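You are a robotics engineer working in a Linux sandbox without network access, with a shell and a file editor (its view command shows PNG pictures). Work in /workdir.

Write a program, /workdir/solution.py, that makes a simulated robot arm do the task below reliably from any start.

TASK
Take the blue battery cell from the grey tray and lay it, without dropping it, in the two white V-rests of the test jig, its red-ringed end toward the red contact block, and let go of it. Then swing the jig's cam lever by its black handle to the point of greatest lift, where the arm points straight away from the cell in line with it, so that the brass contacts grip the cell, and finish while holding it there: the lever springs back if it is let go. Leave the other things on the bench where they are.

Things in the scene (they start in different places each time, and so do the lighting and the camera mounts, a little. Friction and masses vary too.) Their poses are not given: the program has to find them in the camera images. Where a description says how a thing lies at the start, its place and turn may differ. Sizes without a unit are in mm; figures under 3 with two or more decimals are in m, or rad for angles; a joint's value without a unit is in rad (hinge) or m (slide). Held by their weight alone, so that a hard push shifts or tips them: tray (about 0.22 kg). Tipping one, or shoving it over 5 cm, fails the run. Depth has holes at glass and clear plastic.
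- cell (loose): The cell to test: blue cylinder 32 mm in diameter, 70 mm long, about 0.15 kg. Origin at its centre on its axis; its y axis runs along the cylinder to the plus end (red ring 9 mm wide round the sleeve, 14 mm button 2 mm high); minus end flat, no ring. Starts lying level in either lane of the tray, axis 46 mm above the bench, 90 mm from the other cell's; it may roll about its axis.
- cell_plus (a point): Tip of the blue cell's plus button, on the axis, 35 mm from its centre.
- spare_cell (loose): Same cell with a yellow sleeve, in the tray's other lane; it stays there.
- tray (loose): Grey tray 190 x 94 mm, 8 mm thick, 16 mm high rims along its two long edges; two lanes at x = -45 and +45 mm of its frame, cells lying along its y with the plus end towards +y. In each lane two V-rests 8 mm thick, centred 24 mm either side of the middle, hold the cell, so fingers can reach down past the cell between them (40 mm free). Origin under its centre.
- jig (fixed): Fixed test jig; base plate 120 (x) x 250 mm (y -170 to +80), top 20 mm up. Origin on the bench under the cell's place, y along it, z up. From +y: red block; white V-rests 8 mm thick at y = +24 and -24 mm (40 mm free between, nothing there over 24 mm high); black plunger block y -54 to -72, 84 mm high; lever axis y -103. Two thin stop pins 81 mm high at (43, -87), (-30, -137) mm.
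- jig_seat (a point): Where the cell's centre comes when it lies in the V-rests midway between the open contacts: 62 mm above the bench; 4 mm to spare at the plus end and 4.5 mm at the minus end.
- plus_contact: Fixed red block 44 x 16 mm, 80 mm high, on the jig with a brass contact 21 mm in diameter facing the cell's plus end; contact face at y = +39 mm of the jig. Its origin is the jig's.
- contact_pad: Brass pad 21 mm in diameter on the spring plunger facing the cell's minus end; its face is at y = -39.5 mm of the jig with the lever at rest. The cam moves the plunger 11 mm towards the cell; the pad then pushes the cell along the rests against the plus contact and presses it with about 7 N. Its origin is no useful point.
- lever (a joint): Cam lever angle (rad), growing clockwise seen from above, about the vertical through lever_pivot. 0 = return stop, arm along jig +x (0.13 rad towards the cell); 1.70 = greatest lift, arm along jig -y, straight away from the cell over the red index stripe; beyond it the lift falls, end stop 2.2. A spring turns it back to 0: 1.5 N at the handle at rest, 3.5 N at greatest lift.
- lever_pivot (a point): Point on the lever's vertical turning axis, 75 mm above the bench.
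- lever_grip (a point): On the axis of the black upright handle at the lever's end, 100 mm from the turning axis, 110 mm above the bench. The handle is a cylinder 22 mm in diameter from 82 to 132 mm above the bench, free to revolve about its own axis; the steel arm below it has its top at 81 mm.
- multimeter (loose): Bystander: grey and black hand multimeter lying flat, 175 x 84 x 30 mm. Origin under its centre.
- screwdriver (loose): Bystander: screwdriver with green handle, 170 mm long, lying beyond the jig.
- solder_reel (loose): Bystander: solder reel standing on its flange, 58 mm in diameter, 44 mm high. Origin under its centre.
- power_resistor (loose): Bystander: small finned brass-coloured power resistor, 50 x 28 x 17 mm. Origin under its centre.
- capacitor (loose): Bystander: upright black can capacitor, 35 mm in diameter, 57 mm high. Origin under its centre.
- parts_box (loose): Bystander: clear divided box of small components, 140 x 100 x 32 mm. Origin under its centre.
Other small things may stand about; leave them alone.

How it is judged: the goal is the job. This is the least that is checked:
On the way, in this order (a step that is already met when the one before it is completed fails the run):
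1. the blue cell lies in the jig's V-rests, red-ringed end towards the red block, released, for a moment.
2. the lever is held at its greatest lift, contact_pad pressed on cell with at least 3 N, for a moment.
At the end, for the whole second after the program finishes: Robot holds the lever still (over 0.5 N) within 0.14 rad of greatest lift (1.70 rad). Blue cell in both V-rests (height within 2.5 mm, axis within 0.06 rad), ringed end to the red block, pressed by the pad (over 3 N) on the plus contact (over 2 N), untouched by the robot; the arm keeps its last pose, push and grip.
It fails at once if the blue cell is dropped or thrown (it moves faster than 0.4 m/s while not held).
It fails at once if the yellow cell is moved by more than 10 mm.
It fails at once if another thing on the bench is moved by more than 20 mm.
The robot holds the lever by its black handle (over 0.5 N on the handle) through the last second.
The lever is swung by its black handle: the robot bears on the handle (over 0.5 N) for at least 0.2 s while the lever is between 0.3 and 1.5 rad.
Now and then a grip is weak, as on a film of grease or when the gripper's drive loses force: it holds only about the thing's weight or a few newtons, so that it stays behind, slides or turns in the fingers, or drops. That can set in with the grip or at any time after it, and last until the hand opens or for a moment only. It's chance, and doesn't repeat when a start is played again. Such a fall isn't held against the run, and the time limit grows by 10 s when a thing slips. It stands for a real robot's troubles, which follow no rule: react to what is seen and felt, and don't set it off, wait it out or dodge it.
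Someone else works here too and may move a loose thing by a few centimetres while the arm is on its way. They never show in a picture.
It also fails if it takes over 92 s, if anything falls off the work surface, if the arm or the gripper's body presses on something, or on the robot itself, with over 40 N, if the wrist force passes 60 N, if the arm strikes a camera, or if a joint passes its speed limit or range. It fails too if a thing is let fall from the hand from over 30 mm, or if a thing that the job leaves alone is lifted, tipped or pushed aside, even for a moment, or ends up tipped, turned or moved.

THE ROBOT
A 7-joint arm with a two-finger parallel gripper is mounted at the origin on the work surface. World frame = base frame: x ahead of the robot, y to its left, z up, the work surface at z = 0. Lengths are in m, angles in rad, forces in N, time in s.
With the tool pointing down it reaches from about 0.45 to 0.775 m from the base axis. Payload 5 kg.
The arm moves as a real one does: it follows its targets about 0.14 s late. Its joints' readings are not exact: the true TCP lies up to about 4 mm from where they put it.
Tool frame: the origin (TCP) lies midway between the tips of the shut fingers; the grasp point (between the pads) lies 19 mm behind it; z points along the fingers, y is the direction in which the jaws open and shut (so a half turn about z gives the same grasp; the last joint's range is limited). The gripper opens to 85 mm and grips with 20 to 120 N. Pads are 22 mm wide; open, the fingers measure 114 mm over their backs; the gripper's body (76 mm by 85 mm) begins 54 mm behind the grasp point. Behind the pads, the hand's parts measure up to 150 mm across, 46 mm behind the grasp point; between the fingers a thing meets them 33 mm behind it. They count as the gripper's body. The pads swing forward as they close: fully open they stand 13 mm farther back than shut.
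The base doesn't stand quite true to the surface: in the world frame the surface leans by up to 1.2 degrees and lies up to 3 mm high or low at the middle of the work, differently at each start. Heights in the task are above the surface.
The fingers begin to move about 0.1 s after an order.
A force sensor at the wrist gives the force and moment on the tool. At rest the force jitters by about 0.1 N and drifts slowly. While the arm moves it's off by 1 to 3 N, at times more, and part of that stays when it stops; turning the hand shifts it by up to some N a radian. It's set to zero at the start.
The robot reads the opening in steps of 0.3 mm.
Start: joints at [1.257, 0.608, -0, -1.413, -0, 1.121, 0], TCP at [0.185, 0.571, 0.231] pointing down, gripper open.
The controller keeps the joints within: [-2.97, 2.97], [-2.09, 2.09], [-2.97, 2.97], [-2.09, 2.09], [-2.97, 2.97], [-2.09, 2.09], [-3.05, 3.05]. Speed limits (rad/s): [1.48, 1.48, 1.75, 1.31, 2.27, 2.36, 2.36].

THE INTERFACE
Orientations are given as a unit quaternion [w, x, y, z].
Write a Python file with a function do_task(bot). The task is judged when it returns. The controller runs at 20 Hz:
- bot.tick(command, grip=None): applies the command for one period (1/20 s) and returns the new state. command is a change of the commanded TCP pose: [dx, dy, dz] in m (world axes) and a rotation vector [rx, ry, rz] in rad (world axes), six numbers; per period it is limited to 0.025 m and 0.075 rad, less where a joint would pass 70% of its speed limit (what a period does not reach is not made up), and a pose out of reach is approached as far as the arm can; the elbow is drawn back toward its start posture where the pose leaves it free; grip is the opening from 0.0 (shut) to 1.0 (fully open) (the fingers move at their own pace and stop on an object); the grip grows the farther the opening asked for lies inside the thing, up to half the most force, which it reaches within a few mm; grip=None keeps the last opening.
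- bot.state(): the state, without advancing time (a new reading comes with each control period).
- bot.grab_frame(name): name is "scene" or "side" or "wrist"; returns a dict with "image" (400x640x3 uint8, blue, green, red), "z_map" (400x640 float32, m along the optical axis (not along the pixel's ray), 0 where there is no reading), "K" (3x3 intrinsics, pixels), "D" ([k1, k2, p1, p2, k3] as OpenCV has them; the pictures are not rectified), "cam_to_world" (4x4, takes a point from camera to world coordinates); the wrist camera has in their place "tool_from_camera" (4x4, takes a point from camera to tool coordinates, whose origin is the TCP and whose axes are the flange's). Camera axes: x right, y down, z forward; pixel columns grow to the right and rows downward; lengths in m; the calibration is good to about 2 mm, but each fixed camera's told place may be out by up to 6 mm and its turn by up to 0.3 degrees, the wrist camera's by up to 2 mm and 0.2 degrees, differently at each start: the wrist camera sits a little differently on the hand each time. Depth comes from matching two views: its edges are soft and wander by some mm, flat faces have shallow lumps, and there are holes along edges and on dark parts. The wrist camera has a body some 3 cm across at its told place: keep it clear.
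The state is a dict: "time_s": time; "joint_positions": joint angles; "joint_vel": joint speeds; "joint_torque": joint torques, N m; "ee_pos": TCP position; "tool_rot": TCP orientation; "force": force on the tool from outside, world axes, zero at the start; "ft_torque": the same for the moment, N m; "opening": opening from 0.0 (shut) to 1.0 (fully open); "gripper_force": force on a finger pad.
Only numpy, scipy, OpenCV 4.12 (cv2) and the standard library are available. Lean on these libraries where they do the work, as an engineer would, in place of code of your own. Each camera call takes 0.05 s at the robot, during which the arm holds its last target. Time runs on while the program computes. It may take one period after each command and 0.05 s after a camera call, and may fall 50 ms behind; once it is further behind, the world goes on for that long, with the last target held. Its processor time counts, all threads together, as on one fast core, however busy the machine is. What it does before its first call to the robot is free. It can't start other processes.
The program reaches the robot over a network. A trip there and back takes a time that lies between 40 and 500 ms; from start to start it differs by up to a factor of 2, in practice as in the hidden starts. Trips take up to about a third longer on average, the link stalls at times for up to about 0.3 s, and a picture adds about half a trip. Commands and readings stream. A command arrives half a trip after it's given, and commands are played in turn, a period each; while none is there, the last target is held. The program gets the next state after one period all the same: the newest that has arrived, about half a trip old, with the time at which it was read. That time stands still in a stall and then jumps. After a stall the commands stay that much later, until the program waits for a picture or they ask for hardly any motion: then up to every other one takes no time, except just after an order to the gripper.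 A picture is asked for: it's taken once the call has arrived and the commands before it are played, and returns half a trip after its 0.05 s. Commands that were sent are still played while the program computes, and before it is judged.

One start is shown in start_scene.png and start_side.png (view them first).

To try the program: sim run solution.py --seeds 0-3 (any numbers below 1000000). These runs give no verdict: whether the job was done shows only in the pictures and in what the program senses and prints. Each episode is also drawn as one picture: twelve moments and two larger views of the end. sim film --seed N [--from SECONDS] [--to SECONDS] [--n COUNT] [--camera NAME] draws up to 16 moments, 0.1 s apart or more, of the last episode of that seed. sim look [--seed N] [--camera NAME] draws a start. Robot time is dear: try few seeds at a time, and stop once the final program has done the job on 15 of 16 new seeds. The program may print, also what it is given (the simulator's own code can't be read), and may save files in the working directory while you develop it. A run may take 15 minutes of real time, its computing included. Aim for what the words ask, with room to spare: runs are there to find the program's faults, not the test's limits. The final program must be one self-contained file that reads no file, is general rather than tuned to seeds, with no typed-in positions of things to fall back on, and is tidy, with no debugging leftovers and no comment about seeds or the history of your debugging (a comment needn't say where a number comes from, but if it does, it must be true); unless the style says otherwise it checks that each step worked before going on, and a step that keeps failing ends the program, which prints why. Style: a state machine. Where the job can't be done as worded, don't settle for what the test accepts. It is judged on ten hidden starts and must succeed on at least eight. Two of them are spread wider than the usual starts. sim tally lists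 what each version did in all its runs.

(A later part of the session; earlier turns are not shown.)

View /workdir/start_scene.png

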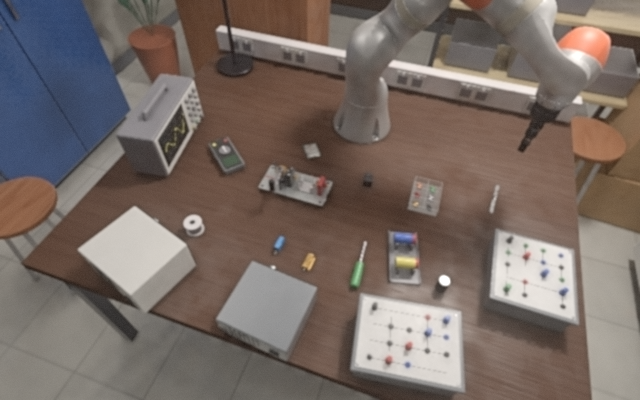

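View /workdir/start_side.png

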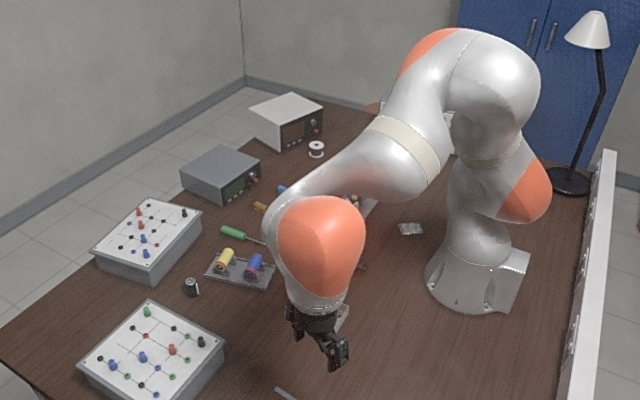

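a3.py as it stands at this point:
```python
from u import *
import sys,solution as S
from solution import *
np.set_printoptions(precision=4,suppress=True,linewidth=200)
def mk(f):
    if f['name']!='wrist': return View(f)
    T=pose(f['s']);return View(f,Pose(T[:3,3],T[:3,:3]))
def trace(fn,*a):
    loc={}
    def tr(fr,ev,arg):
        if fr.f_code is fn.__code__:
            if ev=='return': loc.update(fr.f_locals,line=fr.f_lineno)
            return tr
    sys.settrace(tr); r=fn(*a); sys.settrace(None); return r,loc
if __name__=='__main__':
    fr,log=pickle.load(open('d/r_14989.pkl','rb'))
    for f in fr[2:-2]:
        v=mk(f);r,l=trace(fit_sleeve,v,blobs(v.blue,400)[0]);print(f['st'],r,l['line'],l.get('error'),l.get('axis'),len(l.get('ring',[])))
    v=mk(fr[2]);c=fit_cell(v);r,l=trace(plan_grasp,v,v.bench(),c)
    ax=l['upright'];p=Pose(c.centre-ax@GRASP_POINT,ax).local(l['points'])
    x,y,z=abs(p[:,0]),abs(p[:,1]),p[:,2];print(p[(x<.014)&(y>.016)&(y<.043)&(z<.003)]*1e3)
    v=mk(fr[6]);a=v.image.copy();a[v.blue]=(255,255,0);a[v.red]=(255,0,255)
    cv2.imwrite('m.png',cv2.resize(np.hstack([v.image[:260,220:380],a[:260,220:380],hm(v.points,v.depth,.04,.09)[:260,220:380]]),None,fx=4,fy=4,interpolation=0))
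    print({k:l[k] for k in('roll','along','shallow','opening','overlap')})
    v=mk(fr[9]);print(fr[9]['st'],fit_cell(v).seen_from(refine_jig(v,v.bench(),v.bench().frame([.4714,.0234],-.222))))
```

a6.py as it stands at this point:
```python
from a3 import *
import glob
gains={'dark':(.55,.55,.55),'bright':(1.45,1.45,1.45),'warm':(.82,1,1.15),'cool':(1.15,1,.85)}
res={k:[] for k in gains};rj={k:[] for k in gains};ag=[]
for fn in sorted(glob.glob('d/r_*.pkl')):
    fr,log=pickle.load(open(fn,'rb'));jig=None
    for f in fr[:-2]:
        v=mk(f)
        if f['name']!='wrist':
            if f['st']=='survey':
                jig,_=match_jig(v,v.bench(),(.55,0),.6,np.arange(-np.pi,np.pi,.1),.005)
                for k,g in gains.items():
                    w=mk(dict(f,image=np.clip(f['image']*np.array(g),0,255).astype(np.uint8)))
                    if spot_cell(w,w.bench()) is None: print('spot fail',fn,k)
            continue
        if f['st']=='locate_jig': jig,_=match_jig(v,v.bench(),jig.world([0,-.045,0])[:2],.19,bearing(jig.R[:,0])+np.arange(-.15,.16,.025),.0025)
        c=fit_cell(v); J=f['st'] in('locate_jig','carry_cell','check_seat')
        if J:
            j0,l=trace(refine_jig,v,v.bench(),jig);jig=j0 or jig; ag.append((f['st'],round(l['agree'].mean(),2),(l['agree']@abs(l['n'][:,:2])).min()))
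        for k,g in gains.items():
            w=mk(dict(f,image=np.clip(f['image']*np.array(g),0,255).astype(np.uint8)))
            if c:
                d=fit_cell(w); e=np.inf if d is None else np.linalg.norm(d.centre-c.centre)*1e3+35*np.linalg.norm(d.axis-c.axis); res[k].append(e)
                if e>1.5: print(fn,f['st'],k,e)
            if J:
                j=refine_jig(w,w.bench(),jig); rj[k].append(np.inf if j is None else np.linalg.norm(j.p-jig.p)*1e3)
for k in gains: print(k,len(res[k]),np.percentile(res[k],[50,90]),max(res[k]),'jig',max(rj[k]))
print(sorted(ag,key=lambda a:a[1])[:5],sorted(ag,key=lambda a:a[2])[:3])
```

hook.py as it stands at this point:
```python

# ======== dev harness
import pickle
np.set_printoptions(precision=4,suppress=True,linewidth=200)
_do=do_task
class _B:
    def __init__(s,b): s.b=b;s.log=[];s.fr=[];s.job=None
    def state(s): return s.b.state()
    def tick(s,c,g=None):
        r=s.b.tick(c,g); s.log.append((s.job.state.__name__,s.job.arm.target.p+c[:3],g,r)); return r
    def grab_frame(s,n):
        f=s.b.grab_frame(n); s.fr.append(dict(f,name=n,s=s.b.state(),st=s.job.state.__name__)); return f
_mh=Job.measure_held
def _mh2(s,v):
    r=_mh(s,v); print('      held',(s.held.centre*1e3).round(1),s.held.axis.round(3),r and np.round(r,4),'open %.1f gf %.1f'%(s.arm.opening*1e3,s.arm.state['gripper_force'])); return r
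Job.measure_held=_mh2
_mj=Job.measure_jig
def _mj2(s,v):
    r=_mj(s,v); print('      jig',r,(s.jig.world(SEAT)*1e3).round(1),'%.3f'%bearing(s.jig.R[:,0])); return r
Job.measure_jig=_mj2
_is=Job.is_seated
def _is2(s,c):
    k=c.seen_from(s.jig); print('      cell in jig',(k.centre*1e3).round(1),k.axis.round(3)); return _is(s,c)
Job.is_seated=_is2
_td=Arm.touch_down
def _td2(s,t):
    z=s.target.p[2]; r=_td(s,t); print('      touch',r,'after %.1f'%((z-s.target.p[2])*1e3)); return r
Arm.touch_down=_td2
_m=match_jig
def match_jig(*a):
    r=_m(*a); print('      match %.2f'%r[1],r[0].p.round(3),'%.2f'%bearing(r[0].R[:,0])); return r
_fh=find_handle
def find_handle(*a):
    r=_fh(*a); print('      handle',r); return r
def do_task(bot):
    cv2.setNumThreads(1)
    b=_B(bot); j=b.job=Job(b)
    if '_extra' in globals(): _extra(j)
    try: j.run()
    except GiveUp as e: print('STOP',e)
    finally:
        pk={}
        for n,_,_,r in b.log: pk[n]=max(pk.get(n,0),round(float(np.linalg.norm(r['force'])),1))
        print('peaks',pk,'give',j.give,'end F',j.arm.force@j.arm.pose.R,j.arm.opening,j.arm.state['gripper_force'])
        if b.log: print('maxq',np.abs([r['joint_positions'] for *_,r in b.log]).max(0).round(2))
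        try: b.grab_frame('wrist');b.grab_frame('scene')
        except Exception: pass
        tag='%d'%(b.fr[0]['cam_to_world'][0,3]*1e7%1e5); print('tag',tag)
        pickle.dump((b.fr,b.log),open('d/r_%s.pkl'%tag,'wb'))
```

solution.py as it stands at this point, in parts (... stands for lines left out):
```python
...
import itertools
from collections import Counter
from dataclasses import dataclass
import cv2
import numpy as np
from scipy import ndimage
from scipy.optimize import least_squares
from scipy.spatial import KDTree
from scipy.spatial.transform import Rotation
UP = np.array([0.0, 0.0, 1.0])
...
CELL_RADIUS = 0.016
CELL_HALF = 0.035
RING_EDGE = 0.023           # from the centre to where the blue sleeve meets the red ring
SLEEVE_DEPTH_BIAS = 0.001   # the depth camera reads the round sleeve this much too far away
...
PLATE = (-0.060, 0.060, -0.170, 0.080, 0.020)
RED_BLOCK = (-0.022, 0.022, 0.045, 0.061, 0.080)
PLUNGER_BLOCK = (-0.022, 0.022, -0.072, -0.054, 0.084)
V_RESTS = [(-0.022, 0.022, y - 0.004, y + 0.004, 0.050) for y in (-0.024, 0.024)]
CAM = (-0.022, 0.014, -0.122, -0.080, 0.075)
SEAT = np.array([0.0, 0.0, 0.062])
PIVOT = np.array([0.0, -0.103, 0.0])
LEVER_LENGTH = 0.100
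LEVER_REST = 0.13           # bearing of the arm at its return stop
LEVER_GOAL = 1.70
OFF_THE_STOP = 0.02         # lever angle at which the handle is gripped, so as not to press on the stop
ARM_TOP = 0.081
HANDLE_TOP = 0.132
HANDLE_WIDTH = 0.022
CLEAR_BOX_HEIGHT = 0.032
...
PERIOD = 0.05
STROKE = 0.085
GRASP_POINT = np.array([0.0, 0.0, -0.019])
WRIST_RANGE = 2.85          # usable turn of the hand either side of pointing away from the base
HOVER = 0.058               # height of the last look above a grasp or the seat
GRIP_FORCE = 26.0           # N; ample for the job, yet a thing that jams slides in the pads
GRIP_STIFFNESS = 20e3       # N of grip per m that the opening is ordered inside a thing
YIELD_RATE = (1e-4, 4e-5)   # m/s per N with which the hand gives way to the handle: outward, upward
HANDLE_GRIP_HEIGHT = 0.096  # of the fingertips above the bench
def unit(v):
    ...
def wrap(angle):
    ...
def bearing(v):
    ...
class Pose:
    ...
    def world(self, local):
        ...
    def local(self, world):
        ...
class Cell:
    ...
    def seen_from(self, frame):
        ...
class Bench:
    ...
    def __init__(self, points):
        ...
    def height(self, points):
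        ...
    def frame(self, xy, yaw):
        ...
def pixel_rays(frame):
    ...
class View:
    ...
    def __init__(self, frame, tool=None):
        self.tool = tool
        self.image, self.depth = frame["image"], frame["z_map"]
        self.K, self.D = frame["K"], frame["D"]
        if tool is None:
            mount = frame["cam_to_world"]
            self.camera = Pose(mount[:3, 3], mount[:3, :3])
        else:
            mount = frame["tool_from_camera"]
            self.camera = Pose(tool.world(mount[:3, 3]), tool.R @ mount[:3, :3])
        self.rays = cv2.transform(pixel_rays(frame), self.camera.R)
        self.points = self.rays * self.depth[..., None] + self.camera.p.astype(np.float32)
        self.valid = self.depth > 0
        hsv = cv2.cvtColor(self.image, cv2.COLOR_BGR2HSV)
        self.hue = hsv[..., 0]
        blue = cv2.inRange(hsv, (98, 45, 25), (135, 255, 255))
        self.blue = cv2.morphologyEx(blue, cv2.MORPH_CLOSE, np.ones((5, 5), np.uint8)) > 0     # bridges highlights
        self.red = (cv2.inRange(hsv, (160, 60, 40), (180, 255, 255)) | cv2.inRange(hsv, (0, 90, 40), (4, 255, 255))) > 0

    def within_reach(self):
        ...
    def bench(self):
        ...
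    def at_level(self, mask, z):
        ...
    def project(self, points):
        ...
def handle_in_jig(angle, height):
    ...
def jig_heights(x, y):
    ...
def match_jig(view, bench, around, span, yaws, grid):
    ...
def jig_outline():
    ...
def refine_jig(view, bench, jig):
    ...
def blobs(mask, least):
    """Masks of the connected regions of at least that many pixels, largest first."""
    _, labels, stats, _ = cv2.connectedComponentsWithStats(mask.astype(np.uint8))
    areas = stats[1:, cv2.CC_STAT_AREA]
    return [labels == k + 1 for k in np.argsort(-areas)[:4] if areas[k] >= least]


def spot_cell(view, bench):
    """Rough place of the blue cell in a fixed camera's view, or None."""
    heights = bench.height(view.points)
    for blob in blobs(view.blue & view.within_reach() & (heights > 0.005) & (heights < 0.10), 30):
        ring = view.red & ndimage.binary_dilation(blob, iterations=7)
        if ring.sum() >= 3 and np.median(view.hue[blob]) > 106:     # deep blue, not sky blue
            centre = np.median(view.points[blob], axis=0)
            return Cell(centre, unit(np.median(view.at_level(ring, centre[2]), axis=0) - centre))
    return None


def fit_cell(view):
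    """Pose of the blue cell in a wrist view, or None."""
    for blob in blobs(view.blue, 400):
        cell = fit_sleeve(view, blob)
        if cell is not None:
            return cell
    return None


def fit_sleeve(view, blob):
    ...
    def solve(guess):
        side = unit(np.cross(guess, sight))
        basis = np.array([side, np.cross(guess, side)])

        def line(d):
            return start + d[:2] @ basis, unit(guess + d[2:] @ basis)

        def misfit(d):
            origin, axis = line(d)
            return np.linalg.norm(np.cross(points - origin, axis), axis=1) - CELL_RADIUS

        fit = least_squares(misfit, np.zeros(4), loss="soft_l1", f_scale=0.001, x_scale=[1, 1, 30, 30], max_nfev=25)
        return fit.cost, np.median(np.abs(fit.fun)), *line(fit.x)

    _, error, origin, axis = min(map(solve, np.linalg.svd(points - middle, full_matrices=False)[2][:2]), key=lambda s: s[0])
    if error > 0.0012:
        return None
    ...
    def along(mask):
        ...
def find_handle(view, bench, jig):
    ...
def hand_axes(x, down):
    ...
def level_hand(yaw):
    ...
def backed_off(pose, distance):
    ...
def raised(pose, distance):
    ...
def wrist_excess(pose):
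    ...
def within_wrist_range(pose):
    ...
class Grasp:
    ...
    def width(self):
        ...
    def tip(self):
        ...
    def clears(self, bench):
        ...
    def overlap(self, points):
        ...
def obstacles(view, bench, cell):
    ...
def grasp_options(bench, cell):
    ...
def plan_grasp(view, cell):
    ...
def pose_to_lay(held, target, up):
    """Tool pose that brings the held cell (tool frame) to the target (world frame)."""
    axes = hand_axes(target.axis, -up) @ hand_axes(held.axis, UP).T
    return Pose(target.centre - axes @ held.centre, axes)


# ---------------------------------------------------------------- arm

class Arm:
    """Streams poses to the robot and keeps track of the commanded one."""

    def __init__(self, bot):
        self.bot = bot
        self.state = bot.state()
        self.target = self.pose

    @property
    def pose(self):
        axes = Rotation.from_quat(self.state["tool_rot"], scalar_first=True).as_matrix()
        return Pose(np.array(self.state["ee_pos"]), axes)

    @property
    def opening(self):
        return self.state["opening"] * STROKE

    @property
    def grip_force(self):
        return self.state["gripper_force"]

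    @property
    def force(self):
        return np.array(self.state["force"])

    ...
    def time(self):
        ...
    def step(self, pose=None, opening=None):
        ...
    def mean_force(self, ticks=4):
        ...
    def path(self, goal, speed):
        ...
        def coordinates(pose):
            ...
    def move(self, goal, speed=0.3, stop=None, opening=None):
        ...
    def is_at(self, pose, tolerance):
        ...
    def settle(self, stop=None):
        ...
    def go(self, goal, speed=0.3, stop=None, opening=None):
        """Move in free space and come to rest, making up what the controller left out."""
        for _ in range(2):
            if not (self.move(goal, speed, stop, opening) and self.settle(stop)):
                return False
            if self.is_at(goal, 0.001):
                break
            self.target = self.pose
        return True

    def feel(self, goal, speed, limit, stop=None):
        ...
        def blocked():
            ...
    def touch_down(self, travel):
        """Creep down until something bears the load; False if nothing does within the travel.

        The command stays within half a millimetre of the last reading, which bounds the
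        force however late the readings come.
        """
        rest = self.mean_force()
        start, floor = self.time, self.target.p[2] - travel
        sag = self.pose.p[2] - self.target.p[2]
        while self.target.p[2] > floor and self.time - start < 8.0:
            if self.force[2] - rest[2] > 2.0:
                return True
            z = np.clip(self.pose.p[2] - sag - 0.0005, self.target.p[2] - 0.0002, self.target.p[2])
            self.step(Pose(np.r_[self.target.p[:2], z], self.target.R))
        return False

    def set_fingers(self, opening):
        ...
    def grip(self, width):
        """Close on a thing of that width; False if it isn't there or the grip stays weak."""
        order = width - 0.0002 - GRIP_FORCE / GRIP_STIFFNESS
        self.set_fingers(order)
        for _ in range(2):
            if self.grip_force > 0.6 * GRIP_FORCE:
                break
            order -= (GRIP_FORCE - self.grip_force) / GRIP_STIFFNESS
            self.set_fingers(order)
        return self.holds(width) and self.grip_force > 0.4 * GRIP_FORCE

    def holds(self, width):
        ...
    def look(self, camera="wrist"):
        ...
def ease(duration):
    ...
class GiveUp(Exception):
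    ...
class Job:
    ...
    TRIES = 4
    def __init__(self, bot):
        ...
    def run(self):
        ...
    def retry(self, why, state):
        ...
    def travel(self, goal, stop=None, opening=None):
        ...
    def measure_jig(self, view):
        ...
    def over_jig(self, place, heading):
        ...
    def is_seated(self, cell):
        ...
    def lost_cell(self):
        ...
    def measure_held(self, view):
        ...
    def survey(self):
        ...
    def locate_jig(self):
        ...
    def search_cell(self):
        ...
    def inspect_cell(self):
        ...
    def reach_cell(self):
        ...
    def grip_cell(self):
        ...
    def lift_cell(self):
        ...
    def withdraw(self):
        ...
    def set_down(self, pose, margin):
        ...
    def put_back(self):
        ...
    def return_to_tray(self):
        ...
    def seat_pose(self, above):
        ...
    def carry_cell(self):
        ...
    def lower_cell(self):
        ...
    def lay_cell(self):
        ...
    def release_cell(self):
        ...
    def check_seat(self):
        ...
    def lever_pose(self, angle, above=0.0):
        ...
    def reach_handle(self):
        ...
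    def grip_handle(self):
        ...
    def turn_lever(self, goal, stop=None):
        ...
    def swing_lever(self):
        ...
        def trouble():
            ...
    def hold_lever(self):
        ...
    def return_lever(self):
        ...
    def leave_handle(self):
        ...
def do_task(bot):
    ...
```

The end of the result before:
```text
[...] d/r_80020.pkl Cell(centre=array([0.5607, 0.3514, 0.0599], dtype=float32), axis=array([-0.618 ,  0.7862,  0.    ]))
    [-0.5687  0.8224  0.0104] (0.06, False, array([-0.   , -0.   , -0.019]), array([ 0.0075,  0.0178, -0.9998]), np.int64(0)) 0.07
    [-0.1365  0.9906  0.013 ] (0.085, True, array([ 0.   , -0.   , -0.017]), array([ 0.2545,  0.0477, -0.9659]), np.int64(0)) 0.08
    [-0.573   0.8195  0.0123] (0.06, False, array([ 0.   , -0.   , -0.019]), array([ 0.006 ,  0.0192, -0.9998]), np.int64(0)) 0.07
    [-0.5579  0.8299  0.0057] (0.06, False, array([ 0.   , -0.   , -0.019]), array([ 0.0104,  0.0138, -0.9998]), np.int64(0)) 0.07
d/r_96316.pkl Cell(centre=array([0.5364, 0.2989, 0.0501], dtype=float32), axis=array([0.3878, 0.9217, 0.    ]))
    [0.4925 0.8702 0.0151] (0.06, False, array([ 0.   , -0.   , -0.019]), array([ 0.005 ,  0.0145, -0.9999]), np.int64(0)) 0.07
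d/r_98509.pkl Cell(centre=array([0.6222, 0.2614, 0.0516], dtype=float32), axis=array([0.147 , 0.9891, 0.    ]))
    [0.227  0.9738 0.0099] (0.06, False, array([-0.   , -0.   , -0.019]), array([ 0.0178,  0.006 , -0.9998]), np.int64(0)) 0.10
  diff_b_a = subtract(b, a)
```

```bash
cd /workdir; python3 - <<'E'
s=open('solution.py').read()
def rep(a,b,n=1):
    global s
    assert s.count(a)==n,(a,s.count(a)); s=s.replace(a,b)
def between(a,b,new):
    global s
    i=s.index(a);j=s.index(b,i); s=s[:i]+new+s[j:]
rep("(98, 45, 25)","(98, 60, 25)")
between("def spot_cell(","def fit_cell",'''def spot_cell(view, bench):
    """Rough place of the blue cell in a fixed camera's view, or None."""
    heights = bench.height(view.points)
    low = view.within_reach() & (heights > 0.005) & (heights < 0.10)
    for blob in blobs(view.blue & low, 45):
        if np.median(view.hue[blob]) < 107:     # sky blue: not the cell
            continue
        centre = np.median(view.points[blob], axis=0)
        ring = view.red & ndimage.binary_dilation(blob, iterations=7)
        # Without a sight of the ring, any heading will do for the closer look.
        plus = np.median(view.at_level(ring, centre[2]), axis=0) - centre if ring.sum() >= 3 else centre * [1, 1, 0]
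        return Cell(centre, unit(plus))
    return None


''')
open('solution.py','w').write(s)
E
sed -i "s/(.82,1,1.15)/(.9,1,1.09)/; s/(1.15,1,.85)/(1.1,1,.91)/" a6.py; python3 a6.py; python3 - <<'E'
import cv2,numpy as np
for i in range(1,9):
    im=cv2.imread(f'/workdir/pics/look_{i}.png');w=np.median(im[240:270,120:160].reshape(-1,3),0);print((w/w[1]).round(2),end=' ')
E
```

```text
spot fail d/r_14989.pkl warm
spot fail d/r_25508.pkl warm
d/r_25508.pkl search_cell warm 2.0328041489330415
spot fail d/r_40282.pkl warm
d/r_40282.pkl lift_cell cool inf
d/r_55255.pkl lift_cell bright inf
d/r_80020.pkl inspect_cell warm 1.6053910059337704
d/r_80020.pkl inspect_cell warm 2.343462815931982
d/r_80020.pkl inspect_cell bright 1.627472083766734
dark 60 [0.198  0.2936] 0.5247264593014074 jig 0.05885022172918776
bright 60 [0.2641 0.8667] inf jig 0.38010530073496135
warm 60 [0.515  0.6804] 2.343462815931982 jig 0.06807336326718777
cool 60 [0.4971 0.8026] inf jig 0.06872502586206716
[('carry_cell', np.float64(0.78), np.float64(41.0)), ('locate_jig', np.float64(0.81), np.float64(45.0)), ('locate_jig', np.float64(0.83), np.float64(49.0)), ('carry_cell', np.float64(0.83), np.float64(49.0)), ('carry_cell', np.float64(0.87), np.float64(55.0))] [('carry_cell', np.float64(0.78), np.float64(41.0)), ('locate_jig', np.float64(0.81), np.float64(45.0)), ('locate_jig', np.float64(0.83), np.float64(49.0))]
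[0.98 1.   1.  ] [0.98 1.   1.01] [0.97 1.   1.02] [0.95 1.   1.01] [0.95 1.   1.01] [0.97 1.   1.01] [0.96 1.   1.04] [0.95 1.   1.  ]
```

```bash
cd /workdir; sed -i 's/blobs(view.blue & low, 45)/blobs(view.blue \& low, 30)/' solution.py; cat > a7.py <<'E'
from a3 import *
import glob
o=[]
for t,g in(('40282',(1.1,1,.91)),('55255',(1.45,)*3)):
    fr,_=pickle.load(open(f'd/r_{t}.pkl','rb'))
    for f in fr:
        if f['st']=='lift_cell':
            v=mk(dict(f,image=np.clip(f['image']*np.array(g),0,255).astype(np.uint8)))
            r,l=trace(fit_sleeve,v,blobs(v.blue,400)[0]);print(t,r is None,l['line'],l.get('error'))
            if r is None:
                a=v.image.copy();a[v.blue]=(255,255,0);a[v.red]=(255,0,255);o.append(np.hstack([v.image,a]))
cv2.imwrite('m.png',np.vstack(o))
E
python3 a7.py
```

View /workdir/m.png

```text
40282 True 315 0.0029681208259951485
55255 True 315 0.0024861877158533895
55255 False 339 0.0004025176877233017
55255 False 339 0.0004380865453863063
```

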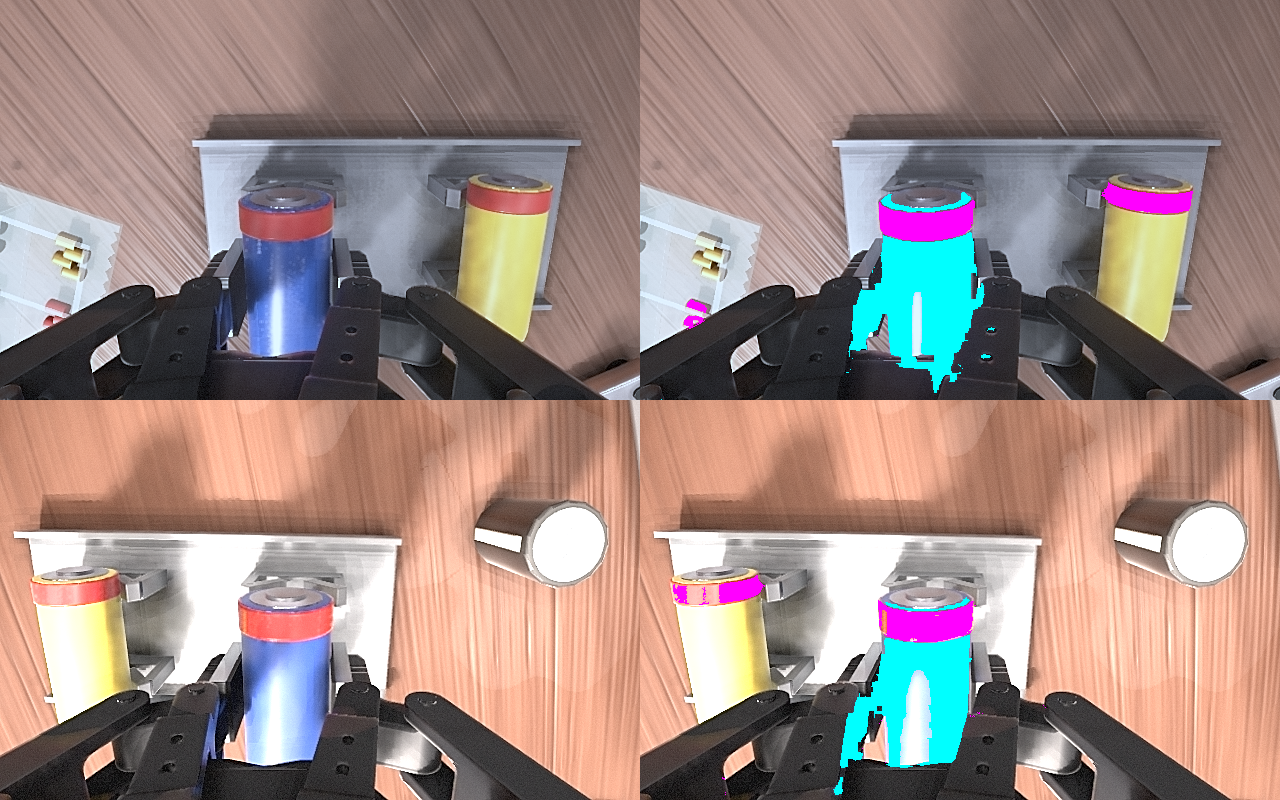

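```bash
cd /workdir; python3 - <<'E'
s=open('solution.py').read()
def rep(a,b,n=1):
    global s
    assert s.count(a)==n,(a,s.count(a)); s=s.replace(a,b)
rep('''    for blob in blobs(view.blue, 400):
''','''    knuckles = view.valid & (view.tool.local(view.points)[..., 2] < -0.042)     # they mirror a held cell
    for blob in blobs(view.blue & ~knuckles, 400):
''')
rep('np.zeros(4), loss="soft_l1", f_scale=0.001','np.zeros(4), loss="cauchy", f_scale=0.0015')
rep("(0, 90, 40), (4, 255, 255)","(0, 100, 40), (5, 255, 255)")
open('solution.py','w').write(s)
E
python3 a6.py; sed -n '/^class Job/,$p' solution.py; awk 'length>120' solution.py
```

```text
spot fail d/r_14989.pkl warm
d/r_25508.pkl search_cell warm 2.0343835052848602
spot fail d/r_40282.pkl warm
d/r_80020.pkl inspect_cell warm 1.5576424329946543
d/r_80020.pkl inspect_cell warm 2.338643215716368
d/r_80020.pkl inspect_cell bright 1.6356474009060515
dark 60 [0.175  0.2839] 0.42405331307671634 jig 0.05885022172918776
bright 60 [0.258  0.6374] 1.6356474009060515 jig 0.38010530073496135
warm 60 [0.5363 0.6817] 2.338643215716368 jig 0.06807336326718777
cool 60 [0.4416 0.7201] 0.9484072394091161 jig 0.06872502586206716
[('carry_cell', np.float64(0.78), np.float64(41.0)), ('locate_jig', np.float64(0.81), np.float64(45.0)), ('locate_jig', np.float64(0.83), np.float64(49.0)), ('carry_cell', np.float64(0.83), np.float64(49.0)), ('carry_cell', np.float64(0.87), np.float64(55.0))] [('carry_cell', np.float64(0.78), np.float64(41.0)), ('locate_jig', np.float64(0.81), np.float64(45.0)), ('locate_jig', np.float64(0.83), np.float64(49.0))]
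class Job:
    """Each state is a method that does one step, checks it and returns the next state."""

    TRIES = 4

    def __init__(self, bot):
        self.arm = Arm(bot)
        self.failures = Counter()
        self.state = self.survey
        self.bench = self.jig = None
        self.clutter = None         # points on things that stand on the bench
        self.cell = None            # where the cell lay when last seen, world frame
        self.held = None            # the cell in the tool frame
        self.lane = None            # where the cell lay in the tray, world frame
        self.grasp = None
        self.lever_angle = 0.0
        self.free_force = None      # wrist force just before the handle is gripped
        self.give = np.zeros(2)     # how far the hand has yielded to the handle: outward, upward

    def run(self):
        while self.state:
            print(f"{self.arm.time:5.1f} s  {self.state.__name__}")
            self.state = self.state()

    def retry(self, why, state):
        name = self.state.__name__
        self.failures[name] += 1
        if self.failures[name] >= self.TRIES:
            raise GiveUp(f"{name} failed {self.TRIES} times, last because {why}")
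        print(f"         {why}")
        return state

    def travel(self, goal, stop=None, opening=None):
        """Go to a pose over whatever stands between, and come to rest there."""
        arm = self.arm
        route = np.array([pose.p[:2] for pose in arm.path(goal, 0.3)])
        near = self.clutter[KDTree(route).query(self.clutter[:, :2])[0] < 0.075]
        clear = near[:, 2].max(initial=0.0) + 0.025
        if np.linalg.norm(goal.p[:2] - arm.target.p[:2]) > 0.02 or np.abs(goal.R - arm.target.R).max() > 0.3:
            for end in (arm.target, goal):
                if end.p[2] < clear - 0.003 and not arm.move(Pose(np.r_[end.p[:2], clear], end.R), stop=stop):
                    return False
        return arm.go(goal, stop=stop, opening=opening)

    def measure_jig(self, view):
        """Update the jig's pose from a wrist view; False if its edges don't show."""
        jig = refine_jig(view, view.bench(), self.jig)
        self.jig = jig or self.jig
        return jig is not None

    def over_jig(self, place, heading):
        """Hand pose square to the jig, at a place and with a heading given in its frame."""
        return Pose(self.jig.world(place), self.jig.R @ level_hand(heading))

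    def is_seated(self, cell):
        cell = cell.seen_from(self.jig)
        return (np.abs(cell.centre - SEAT) < [0.003, 0.007, 0.0035]).all() and cell.axis[1] > np.cos(0.08)

    def lost_cell(self):
        return not self.arm.holds(self.grasp.width)

    def measure_held(self, view):
        """Update the cell's pose in the hand; returns how far it slid and turned, or None if it's gone."""
        cell = fit_cell(view)
        if cell is None or self.lost_cell():
            return None
        before, self.held = self.held, cell.seen_from(view.tool)
        return np.linalg.norm((self.held.centre - before.centre)[::2]), abs(self.held.axis[2] - before.axis[2])

    # -- finding things

    def survey(self):
        view = self.arm.look("scene")
        self.bench = view.bench()
        heights = self.bench.height(view.points)
        self.clutter = view.points[view.within_reach() & (heights > 0.04) & (heights < 0.15)]
        self.jig, score = match_jig(view, self.bench, (0.55, 0.0), 0.6, np.arange(-np.pi, np.pi, 0.1), 0.005)
        if score < 0.55:
            return self.retry("the jig is not in the scene picture", self.survey)
        self.cell = spot_cell(view, self.bench)
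        return self.locate_jig

    def locate_jig(self):
        self.travel(within_wrist_range(self.over_jig([0.0, -0.045, 0.21], np.pi / 2)))
        view = self.arm.look()
        yaws = bearing(self.jig.R[:, 0]) + np.arange(-0.15, 0.16, 0.025)
        jig, score = match_jig(view, view.bench(), self.jig.world([0.0, -0.045, 0.0])[:2], 0.19, yaws, 0.0025)
        if score < 0.5:
            return self.retry("the jig is not under the wrist camera", self.survey)
        self.jig = jig
        if not self.measure_jig(view):
            return self.retry("the jig's edges don't fit the picture", self.locate_jig)
        self.clutter = np.vstack([self.clutter, self.jig.world(handle_in_jig(0.0, HANDLE_TOP))])
        return self.inspect_cell if self.cell else self.search_cell

    def search_cell(self):
        """Look for the cell from high up with all cameras."""
        here = self.arm.target
        self.arm.go(Pose(np.r_[here.p[:2], 0.24], level_hand(bearing(here.R[:, 0]))), opening=STROKE)
        self.cell = fit_cell(self.arm.look())
        for camera in ("scene", "side"):
            self.cell = self.cell or spot_cell(self.arm.look(camera), self.bench)
        if self.cell:
            return self.inspect_cell
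        aside = Rotation.from_euler("z", -0.3 if bearing(here.p) > 0 else 0.3).as_matrix()
        self.arm.go(Pose(aside @ self.arm.target.p, aside @ self.arm.target.R))
        return self.retry("no camera sees the blue cell", self.search_cell)

    def inspect_cell(self):
        """Measure the cell and its surroundings from above and choose a grasp."""
        above = Pose(np.r_[self.cell.centre[:2], 0.16], level_hand(bearing(self.cell.axis)))
        self.travel(within_wrist_range(above), opening=STROKE)
        view = self.arm.look()
        self.cell = fit_cell(view)
        if self.cell is None:
            return self.retry("the cell is not where it was seen", self.search_cell)
        if self.is_seated(self.cell):
            return self.check_seat
        self.grasp = plan_grasp(view, self.cell)
        if self.grasp is None:
            return self.retry("the fingers have no room round the cell", self.inspect_cell)
        return self.reach_cell

    # -- moving the cell

    def reach_cell(self):
        """Stop just over the cell, make sure that it's still there, and put the fingers round it."""
        arm, grasp = self.arm, self.grasp
        self.travel(backed_off(grasp.pose, HOVER), opening=grasp.opening)
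        cell = fit_cell(arm.look())
        if cell is None or np.linalg.norm(cell.centre - self.cell.centre) > 0.006 or cell.axis @ self.cell.axis < 0.995:
            self.cell = cell or self.cell
            return self.retry("the cell has been moved", self.inspect_cell)
        grasp.pose.p += cell.centre - self.cell.centre
        self.cell = cell
        if not arm.feel(grasp.pose, 0.06, 8.0):
            return self.retry("the fingers met something", self.withdraw)
        return self.grip_cell

    def grip_cell(self):
        self.held = self.cell.seen_from(self.grasp.pose)
        self.lane = self.lane or self.cell
        if not self.arm.grip(self.grasp.width):
            return self.retry("the fingers have no firm hold of the cell", self.withdraw)
        return self.lift_cell

    def lift_cell(self):
        arm = self.arm
        lift = backed_off if self.grasp.endwise else raised
        if not arm.go(lift(self.grasp.pose, 0.025), 0.08, self.lost_cell):
            return self.retry("the cell stayed behind", self.withdraw)
        slip = self.measure_held(arm.look())
        if self.lost_cell():
            return self.retry("the cell fell back", self.withdraw)
        if self.grasp.endwise:
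            return self.return_to_tray
        if slip is None or slip[0] > 0.005 or slip[1] > 0.2:
            return self.retry("the cell slips in the fingers", self.put_back)
        return self.carry_cell

    def withdraw(self):
        """Open the hand and take it up, clear of the cell."""
        self.arm.set_fingers(self.grasp.opening)
        self.arm.move(backed_off(self.arm.target, HOVER), 0.15)
        return self.inspect_cell

    def set_down(self, pose, margin):
        """Lower the held cell to so far above the hand pose, and from there until it is borne."""
        if self.arm.feel(raised(pose, margin), 0.04, 6.0, self.lost_cell):
            self.arm.touch_down(margin + 0.003)

    def put_back(self):
        """Set the cell down where it was just picked up, to take a fresh grip."""
        axes = self.grasp.pose.R
        tilt = np.linalg.norm(axes @ self.held.axis - self.cell.axis)
        self.set_down(Pose(self.cell.centre - axes @ self.held.centre, axes), 0.002 + 0.024 * tilt)
        return self.withdraw

    def return_to_tray(self):
        """Lay a cell that is held the wrong way for the jig in its lane, to take a fresh grip."""
        places = [Cell(self.lane.centre, sense * self.lane.axis) for sense in (1, -1)]
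        self.cell = min(places, key=lambda c: abs(wrist_excess(pose_to_lay(self.held, c, UP))))
        pose = pose_to_lay(self.held, self.cell, UP)
        if not self.travel(raised(pose, 0.035), self.lost_cell):
            return self.retry("the cell fell on the way", self.search_cell)
        self.set_down(pose, 0.004)
        return self.withdraw

    def seat_pose(self, above):
        """Hand pose that holds the cell square over its seat, so high above it."""
        return pose_to_lay(self.held, Cell(self.jig.world(SEAT + above * UP), self.jig.R[:, 1]), self.jig.R[:, 2])

    def carry_cell(self):
        """Bring the cell over its seat, then measure both in one picture."""
        if not self.travel(self.seat_pose(HOVER), self.lost_cell):
            return self.retry("the cell fell on the way", self.search_cell)
        view = self.arm.look()
        if self.measure_held(view) is None:
            fallback = self.search_cell if self.lost_cell() else self.return_to_tray
            return self.retry("the cell does not show in the hand", fallback)
        if abs(self.held.axis[2]) > 0.4 or abs(self.held.centre[0]) > 0.0075:
            return self.retry("the cell lies too far askew in the fingers", self.return_to_tray)
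        self.measure_jig(view)
        return self.lower_cell

    def lower_cell(self):
        """Lower the cell between the contacts, to just over the V-rests, and see that it hasn't slipped."""
        arm = self.arm
        lowered = (arm.move(self.seat_pose(0.036), 0.1, self.lost_cell)
                   and arm.feel(self.seat_pose(0.009), 0.035, 6.0, self.lost_cell))
        slip = self.measure_held(arm.look()) if lowered else None
        if self.lost_cell():
            return self.retry("the cell fell over the jig", self.release_cell)
        if slip is None or slip[1] > 0.15:
            arm.move(raised(arm.target, 0.04), 0.1)
            return self.retry("the cell met something or turned above its seat", self.carry_cell)
        return self.lay_cell

    def lay_cell(self):
        """Let the V-rests take the cell's weight."""
        arm = self.arm
        borne = arm.feel(self.seat_pose(0.0015), 0.02, 6.0) and arm.touch_down(0.005)
        if not (borne or self.lost_cell()):
            return self.retry("the V-rests were not felt where they should be", self.lower_cell)
        return self.release_cell

    def release_cell(self):
        self.arm.set_fingers(0.052)
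        self.arm.move(backed_off(self.arm.target, 0.04), 0.1)
        return self.check_seat

    def check_seat(self):
        """From over the lever, see that the cell lies in the V-rests, and where the handle is."""
        self.travel(self.over_jig([0.01, -0.07, 0.19], LEVER_REST), opening=STROKE)
        view = self.arm.look()
        self.measure_jig(view)
        self.cell = fit_cell(view)
        if self.cell is None:
            return self.retry("the cell is not in the jig", self.search_cell)
        if not self.is_seated(self.cell):
            return self.retry("the cell does not lie in the V-rests", self.inspect_cell)
        angle = find_handle(view, view.bench(), self.jig)
        if angle is None:
            return self.retry("the handle is not in the picture", self.check_seat)
        self.lever_angle = angle if angle > 0.08 else OFF_THE_STOP
        return self.reach_handle

    # -- working the lever

    def lever_pose(self, angle, above=0.0):
        """Hand on the handle, its jaws across the arm so that a pad, not friction, bears the spring."""
        heading = LEVER_REST - angle
        give = self.give[0] * np.array([np.cos(heading), np.sin(heading), 0.0]) + self.give[1] * UP
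        return self.over_jig(handle_in_jig(angle, HANDLE_GRIP_HEIGHT + above) + give, heading)

    def reach_handle(self):
        self.give[:] = 0.0
        self.arm.go(self.lever_pose(self.lever_angle, 0.05), opening=0.055)
        if not self.arm.feel(self.lever_pose(self.lever_angle), 0.07, 8.0):
            return self.retry("the fingers met something", self.leave_handle)
        return self.grip_handle

    def grip_handle(self):
        self.free_force = self.arm.mean_force()
        if not self.arm.grip(HANDLE_WIDTH):
            return self.retry("the fingers have no firm hold of the handle", self.leave_handle)
        return self.swing_lever

    def turn_lever(self, goal, stop=None):
        """Lead the handle along its arc, yielding to forces across it; False if `stop` cut it short."""
        arm = self.arm
        start = self.lever_angle
        for share in ease(0.5 + 2.0 * abs(goal - start)):
            force = (arm.force - self.free_force) @ arm.pose.R
            across = np.array([force[0], -force[2]])
            self.give += np.multiply(YIELD_RATE, PERIOD) * (across - np.clip(across, -4.0, 4.0))
            self.lever_angle = start + share * (goal - start)
            arm.step(self.lever_pose(self.lever_angle))
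            if stop and stop():
                return False
        return arm.settle()

    def swing_lever(self):
        arm = self.arm

        def trouble():
            return not arm.holds(HANDLE_WIDTH) or np.linalg.norm(arm.force - self.free_force) > 35.0

        if not self.turn_lever(LEVER_GOAL, trouble):
            return self.retry("the lever jammed or the grip on its handle gave way", self.return_lever)
        return self.hold_lever

    def hold_lever(self):
        """Check that the hand stands at the goal with the handle firmly in it."""
        arm = self.arm
        arm.mean_force(6)
        firm = arm.holds(HANDLE_WIDTH) and arm.grip_force > 0.3 * GRIP_FORCE
        if not (firm and arm.is_at(self.lever_pose(LEVER_GOAL), 0.005)):
            return self.retry("the handle is not held firmly at greatest lift", self.return_lever)
        print("The cell lies in the jig and the lever is held at its greatest lift.")
        return None

    def return_lever(self):
        """Lead the lever back to its stop before letting go, so that it doesn't snap back."""
        self.turn_lever(OFF_THE_STOP)
        return self.leave_handle

    def leave_handle(self):
        self.arm.set_fingers(0.055)
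        self.arm.move(backed_off(self.arm.target, 0.06), 0.15)
        return self.check_seat


def do_task(bot):
    cv2.setNumThreads(1)
    try:
        Job(bot).run()
    except GiveUp as reason:
        print(f"Stopped: {reason}.")
        self.red = (cv2.inRange(hsv, (160, 60, 40), (180, 255, 255)) | cv2.inRange(hsv, (0, 100, 40), (5, 255, 255))) > 0
    _, error, origin, axis = min(map(solve, np.linalg.svd(points - middle, full_matrices=False)[2][:2]), key=lambda s: s[0])
```

```bash
cd /workdir; python3 - <<'E'
s=open('solution.py').read()
def rep(a,b,n=1):
    global s
    assert s.count(a)==n,(a,s.count(a)); s=s.replace(a,b)
def between(a,b,new):
    global s
    i=s.index(a);j=s.index(b,i); s=s[:i]+new+s[j:]
rep("        self.red = (cv2.inRange(hsv, (160, 60, 40), (180, 255, 255)) | cv2.inRange(hsv, (0, 100, 40), (5, 255, 255))) > 0",
"""        red = cv2.inRange(hsv, (160, 60, 40), (180, 255, 255)) | cv2.inRange(hsv, (0, 100, 40), (5, 255, 255))
        self.red = red > 0""")
rep("    _, error, origin, axis = min(map(solve, np.linalg.svd(points - middle, full_matrices=False)[2][:2]), key=lambda s: s[0])",
"""    guesses = np.linalg.svd(points - middle, full_matrices=False)[2][:2]
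    _, error, origin, axis = min(map(solve, guesses), key=lambda solution: solution[0])""")
rep('''    @property
    def force(self):''','''    @property
    def firm(self):
        return self.grip_force > 0.4 * GRIP_FORCE

    @property
    def force(self):''')
rep("return self.holds(width) and self.grip_force > 0.4 * GRIP_FORCE","return self.holds(width) and self.firm")
rep('''"""Creep down until something bears the load; False if nothing does within the travel.
''','''"""Creep down until something bears the load; False if the travel ends or the grip weakens first.
''')
rep("while self.target.p[2] > floor and self.time - start < 8.0:","while self.firm and self.target.p[2] > floor and self.time - start < 8.0:")
rep("if slip is None or slip[0] > 0.005 or slip[1] > 0.2:","if slip is None or slip[0] > 0.005 or slip[1] > 0.2 or not arm.firm:")
between("    def set_down(","    def seat_pose(",'''    def set_down(self, pose, margin):
        """Lower the cell to the margin above the hand pose, then creep on; True once it's safe to let go."""
        arm = self.arm
        rest_height = pose.world(self.held.centre)[2]
        arm.feel(raised(pose, margin), 0.03, 6.0, self.lost_cell)
        if self.lost_cell() or arm.touch_down(margin + 0.004):
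            return True
        # A cell that slides in the fingers is not felt to land, so look whether it's down.
        cell = fit_cell(arm.look())
        return self.lost_cell() or (cell is not None and cell.centre[2] < rest_height + 0.003)

    def put_back(self):
        """Set the cell down where it was just picked up, to take a fresh grip."""
        axes = self.grasp.pose.R
        tilt = np.linalg.norm(axes @ self.held.axis - self.cell.axis)
        if not self.set_down(Pose(self.cell.centre - axes @ self.held.centre, axes), 0.0015 + 0.024 * tilt):
            return self.retry("the cell is not down", self.put_back)
        return self.withdraw

    def return_to_tray(self):
        """Lay a cell that is held the wrong way for the jig in its lane, to take a fresh grip."""
        places = [Cell(self.lane.centre, sense * self.lane.axis) for sense in (1, -1)]
        self.cell = min(places, key=lambda c: abs(wrist_excess(pose_to_lay(self.held, c, UP))))
        pose = pose_to_lay(self.held, self.cell, UP)
        if not self.travel(raised(pose, 0.035), self.lost_cell):
            return self.retry("the cell fell on the way", self.search_cell)
        if not self.set_down(pose, 0.003):
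            return self.retry("the cell is not down", self.return_to_tray)
        return self.withdraw

''')
rep('''        arm = self.arm
        borne = arm.feel(self.seat_pose(0.0015), 0.02, 6.0) and arm.touch_down(0.005)
        if not (borne or self.lost_cell()):
            return self.retry("the V-rests were not felt where they should be", self.lower_cell)
''','''        if not self.set_down(self.seat_pose(0.0), 0.0015):
            return self.retry("the V-rests do not bear the cell", self.lower_cell)
''')
rep('''        firm = arm.holds(HANDLE_WIDTH) and arm.grip_force > 0.3 * GRIP_FORCE
        if not (firm and arm.is_at(''','''        if not (arm.holds(HANDLE_WIDTH) and arm.firm and arm.is_at(''')
rep("        for _ in range(2):\n            if self.grip_force > 0.6","        for _ in range(2):\n            if self.grip_force > 0.6")
open('solution.py','w').write(s)
h=open('hook.py').read()
h=h.replace("print('      cell in jig',","print('      world',(c.centre*1e3).round(),'cell in jig',")
h=h.replace("def do_task(bot):","_sp=spot_cell\ndef spot_cell(*a):\n    r=_sp(*a); print('      spot',r and (r.centre*1e3).round()); return r\ndef do_task(bot):")
open('hook.py','w').write(h)
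E
cat solution.py hook.py > dev.py; sim run dev.py --seeds 100-104 | grep -v -e match -e ' s  ' -e drawn
```

```text
seed 100: ran (35.32 s, 0.18 s of it while the program computed)
  peaks (forces smoothed over 0.04 s; joint_speed as a share of its limit): {'wrist_N': 7.53, 'joint_speed': 0.44}
  printed:
          spot [564. 238.  47.]
          jig True [569.6  -4.6  61.4] -0.212
          world [562. 237.  45.] cell in jig [-58.6 234.3  45.5] [-0.763  0.647  0.004]
          held [ -0.   -0.8 -18.7] [1.    0.009 0.004] [0.0003 0.0043] open 31.1 gf 25.8
          held [ -0.1  -0.7 -18.7] [1.    0.007 0.006] [0.0001 0.0022] open 31.1 gf 25.7
          jig True [569.1  -4.6  61. ] -0.216
          held [ -0.1  -0.7 -18.7] [1.    0.007 0.003] [0.0001 0.0035] open 31.1 gf 25.7
          touch True after 2.0
          jig True [570.8  -4.5  61.5] -0.213
          world [571.  -5.  61.] cell in jig [ 0.5 -0.1 61.8] [ 0.015  1.    -0.013]
          handle -0.015417496933608277
    The cell lies in the jig and the lever is held at its greatest lift.
    peaks {'locate_jig': 3.1, 'inspect_cell': 2.1, 'reach_cell': 1.7, 'grip_cell': 4.0, 'lift_cell': 3.5, 'carry_cell': 3.0, 'lower_cell': 2.1, 'lay_cell': 1.6, 'release_cell': 8.2, 'check_seat': 1.7, 'reach_handle': 2.5, 'grip_handle': 4.0, 'swing_lever': 6.8, 'hold_lever': 5.1} give [0. 0.] end F [ 1.501  -3.5968 -2.9793] 0.02105889929742389 30.0472292304039
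    maxq [1.26 0.92 0.28 1.6  0.22 1.12 1.82]
    tag 77335
seed 101: ran (39.13 s, 0.27 s of it while the program computed)
  peaks (forces smoothed over 0.04 s; joint_speed as a share of its limit): {'wrist_N': 8.63, 'joint_speed': 0.42}
  printed:
          spot [547. 233.  46.]
          jig True [ 455.3 -122.8   58. ] 0.047
          world [545. 239.  41.] cell in jig [105.8 357.1  46.8] [0.578 0.816 0.005]
          held [  0.2  -0.5 -19. ] [ 1.    -0.015  0.001] [0.0002 0.0101] open 31.1 gf 25.7
          held [  0.2  -0.5 -19.1] [ 1.    -0.005  0.002] [0.0001 0.0011] open 31.1 gf 25.7
          jig True [ 454.5 -122.1   58.2] 0.049
          held [  0.2  -0.5 -19.1] [ 1.    -0.014  0.002] [0.     0.0002] open 31.1 gf 25.7
          touch True after 0.8
          jig True [ 455.2 -122.2   58.2] 0.046
          world [ 456. -121.   59.] cell in jig [ 0.6  0.9 62.6] [ 0.018  1.    -0.009]
          handle -0.01243380689619844
    The cell lies in the jig and the lever is held at its greatest lift.
    peaks {'locate_jig': 2.1, 'inspect_cell': 2.4, 'reach_cell': 1.4, 'grip_cell': 4.9, 'lift_cell': 3.1, 'carry_cell': 3.5, 'lower_cell': 2.7, 'lay_cell': 2.4, 'release_cell': 10.0, 'check_seat': 1.8, 'reach_handle': 2.9, 'grip_handle': 4.0, 'swing_lever': 6.5, 'hold_lever': 6.1} give [0. 0.] end F [-1.4753 -5.1682 -1.7019] 0.02105889929742389 31.011933088302612
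    maxq [1.26 0.89 0.26 1.94 0.24 1.12 2.01]
    tag 36752
seed 102: ran (45.44 s, 0.17 s of it while the program computed)
  peaks (forces smoothed over 0.04 s; joint_speed as a share of its limit): {'wrist_N': 13.62, 'joint_speed': 0.43}
  printed:
          spot [471. 206.  48.]
          jig True [466.7  -9.5  58.4] -0.090
          world [473. 211.  45.] cell in jig [-13.6 220.   45.9] [0.098 0.995 0.006]
          held [ -0.2  -0.8 -18.9] [1.    0.003 0.003] [0.0003 0.0001] open 31.1 gf 26.3
             the cell fell on the way
          world [472. 212.  45.] cell in jig [-14.4 220.6  46. ] [0.118 0.993 0.011]
          held [  0.1  -0.8 -18.9] [ 1.    -0.01   0.012] [0.0002 0.0015] open 31.1 gf 26.4
          held [  0.   -0.8 -18.9] [ 1.    -0.01   0.013] [0.     0.0014] open 31.1 gf 26.4
          jig True [466.   -9.1  58.1] -0.092
          held [ -0.   -0.7 -18.9] [ 1.    -0.007  0.017] [0.0001 0.0036] open 31.1 gf 26.4
          touch True after 1.7
          jig True [469.2 -10.7  58.3] -0.092
          world [469. -10.  59.] cell in jig [-0.1  0.6 62.4] [-0.     1.    -0.003]
          handle -0.01240543043889275
    The cell lies in the jig and the lever is held at its greatest lift.
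    peaks {'locate_jig': 1.9, 'inspect_cell': 2.1, 'reach_cell': 1.5, 'grip_cell': 6.5, 'lift_cell': 2.3, 'carry_cell': 3.0, 'search_cell': 1.8, 'lower_cell': 2.3, 'lay_cell': 2.2, 'release_cell': 12.9, 'check_seat': 2.0, 'reach_handle': 1.5, 'grip_handle': 4.3, 'swing_lever': 14.0, 'hold_lever': 10.7} give [0.0012 0.    ] end F [ 9.5463 -4.3921 -0.5507] 0.02105889929742389 31.334819197654724
    maxq [1.26 0.78 0.28 1.93 0.25 1.12 1.71]
    tag 33340
seed 103: ran (37.68 s, 0.36 s of it while the program computed)
  peaks (forces smoothed over 0.04 s; joint_speed as a share of its limit): {'wrist_N': 9.78, 'joint_speed': 0.5}
  printed:
          spot [425. 165.  48.]
          jig True [554.7 -49.8  57. ] 0.171
          world [416. 172.  41.] cell in jig [-99.3 241.8  47.1] [-0.298  0.955  0.003]
          held [  0.    0.3 -19.3] [ 1.    -0.006  0.006] [0.0003 0.0033] open 31.1 gf 26.1
          held [ -0.1   0.3 -19.2] [ 1.    -0.002  0.009] [0.0001 0.0026] open 31.1 gf 26.1
          jig True [553.7 -48.8  57.6] 0.173
          held [  0.    0.4 -19.2] [ 1.    -0.005  0.004] [0.0001 0.005 ] open 31.1 gf 26.1
          touch True after 0.8
          jig True [553.7 -50.   57.4] 0.172
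          world [554. -50.  58.] cell in jig [ 0.7  0.4 62.8] [ 0.038  0.999 -0.013]
          handle -0.009036246064770825
    The cell lies in the jig and the lever is held at its greatest lift.
    peaks {'locate_jig': 1.8, 'inspect_cell': 1.5, 'reach_cell': 2.0, 'grip_cell': 4.0, 'lift_cell': 3.5, 'carry_cell': 3.8, 'lower_cell': 2.4, 'lay_cell': 1.9, 'release_cell': 7.3, 'check_seat': 1.8, 'reach_handle': 1.9, 'grip_handle': 4.4, 'swing_lever': 10.0, 'hold_lever': 9.3} give [-0.0005  0.    ] end F [-8.5062 -3.0101 -0.3982] 0.02105889929742389 31.447587311267853
    maxq [1.26 0.97 0.27 1.99 0.21 1.12 1.92]
    tag 27050
seed 104: ran (37.6 s, 0.25 s of it while the program computed)
  peaks (forces smoothed over 0.04 s; joint_speed as a share of its limit): {'wrist_N': 10.48, 'joint_speed': 0.44}
  printed:
          spot [428. 407.  54.]
          jig True [512.3 -42.1  61.9] -0.172
          world [421. 410.  51.] cell in jig [-167.1  429.6   45.6] [-0.195  0.981  0.003]
          held [  0.1  -1.1 -18.7] [ 1.    -0.004  0.005] [0.0003 0.0025] open 31.1 gf 25.5
          held [  0.1  -1.1 -18.8] [ 1.    -0.015  0.004] [0.0001 0.0011] open 31.1 gf 25.5
          jig True [511.6 -41.7  61.5] -0.177
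          held [ -0.   -1.  -18.7] [ 1.    -0.003  0.009] [0.0001 0.0044] open 31.1 gf 25.5
          touch True after 2.0
          jig True [514.  -41.9  61.9] -0.173
          world [514. -41.  62.] cell in jig [ 0.   0.5 62.1] [-0.004  1.    -0.001]
          handle -0.015701828960474895
    The cell lies in the jig and the lever is held at its greatest lift.
    peaks {'locate_jig': 1.6, 'inspect_cell': 2.9, 'reach_cell': 2.1, 'grip_cell': 3.3, 'lift_cell': 2.7, 'carry_cell': 4.5, 'lower_cell': 2.4, 'lay_cell': 2.1, 'release_cell': 11.3, 'check_seat': 1.4, 'reach_handle': 2.2, 'grip_handle': 3.8, 'swing_lever': 8.5, 'hold_lever': 6.3} give [0.0003 0.    ] end F [ 4.8392 -3.5735 -1.7131] 0.02105889929742389 29.987753927707672
    maxq [1.26 0.87 0.28 1.78 0.23 1.12 1.64]
    tag 23171
5 run
```

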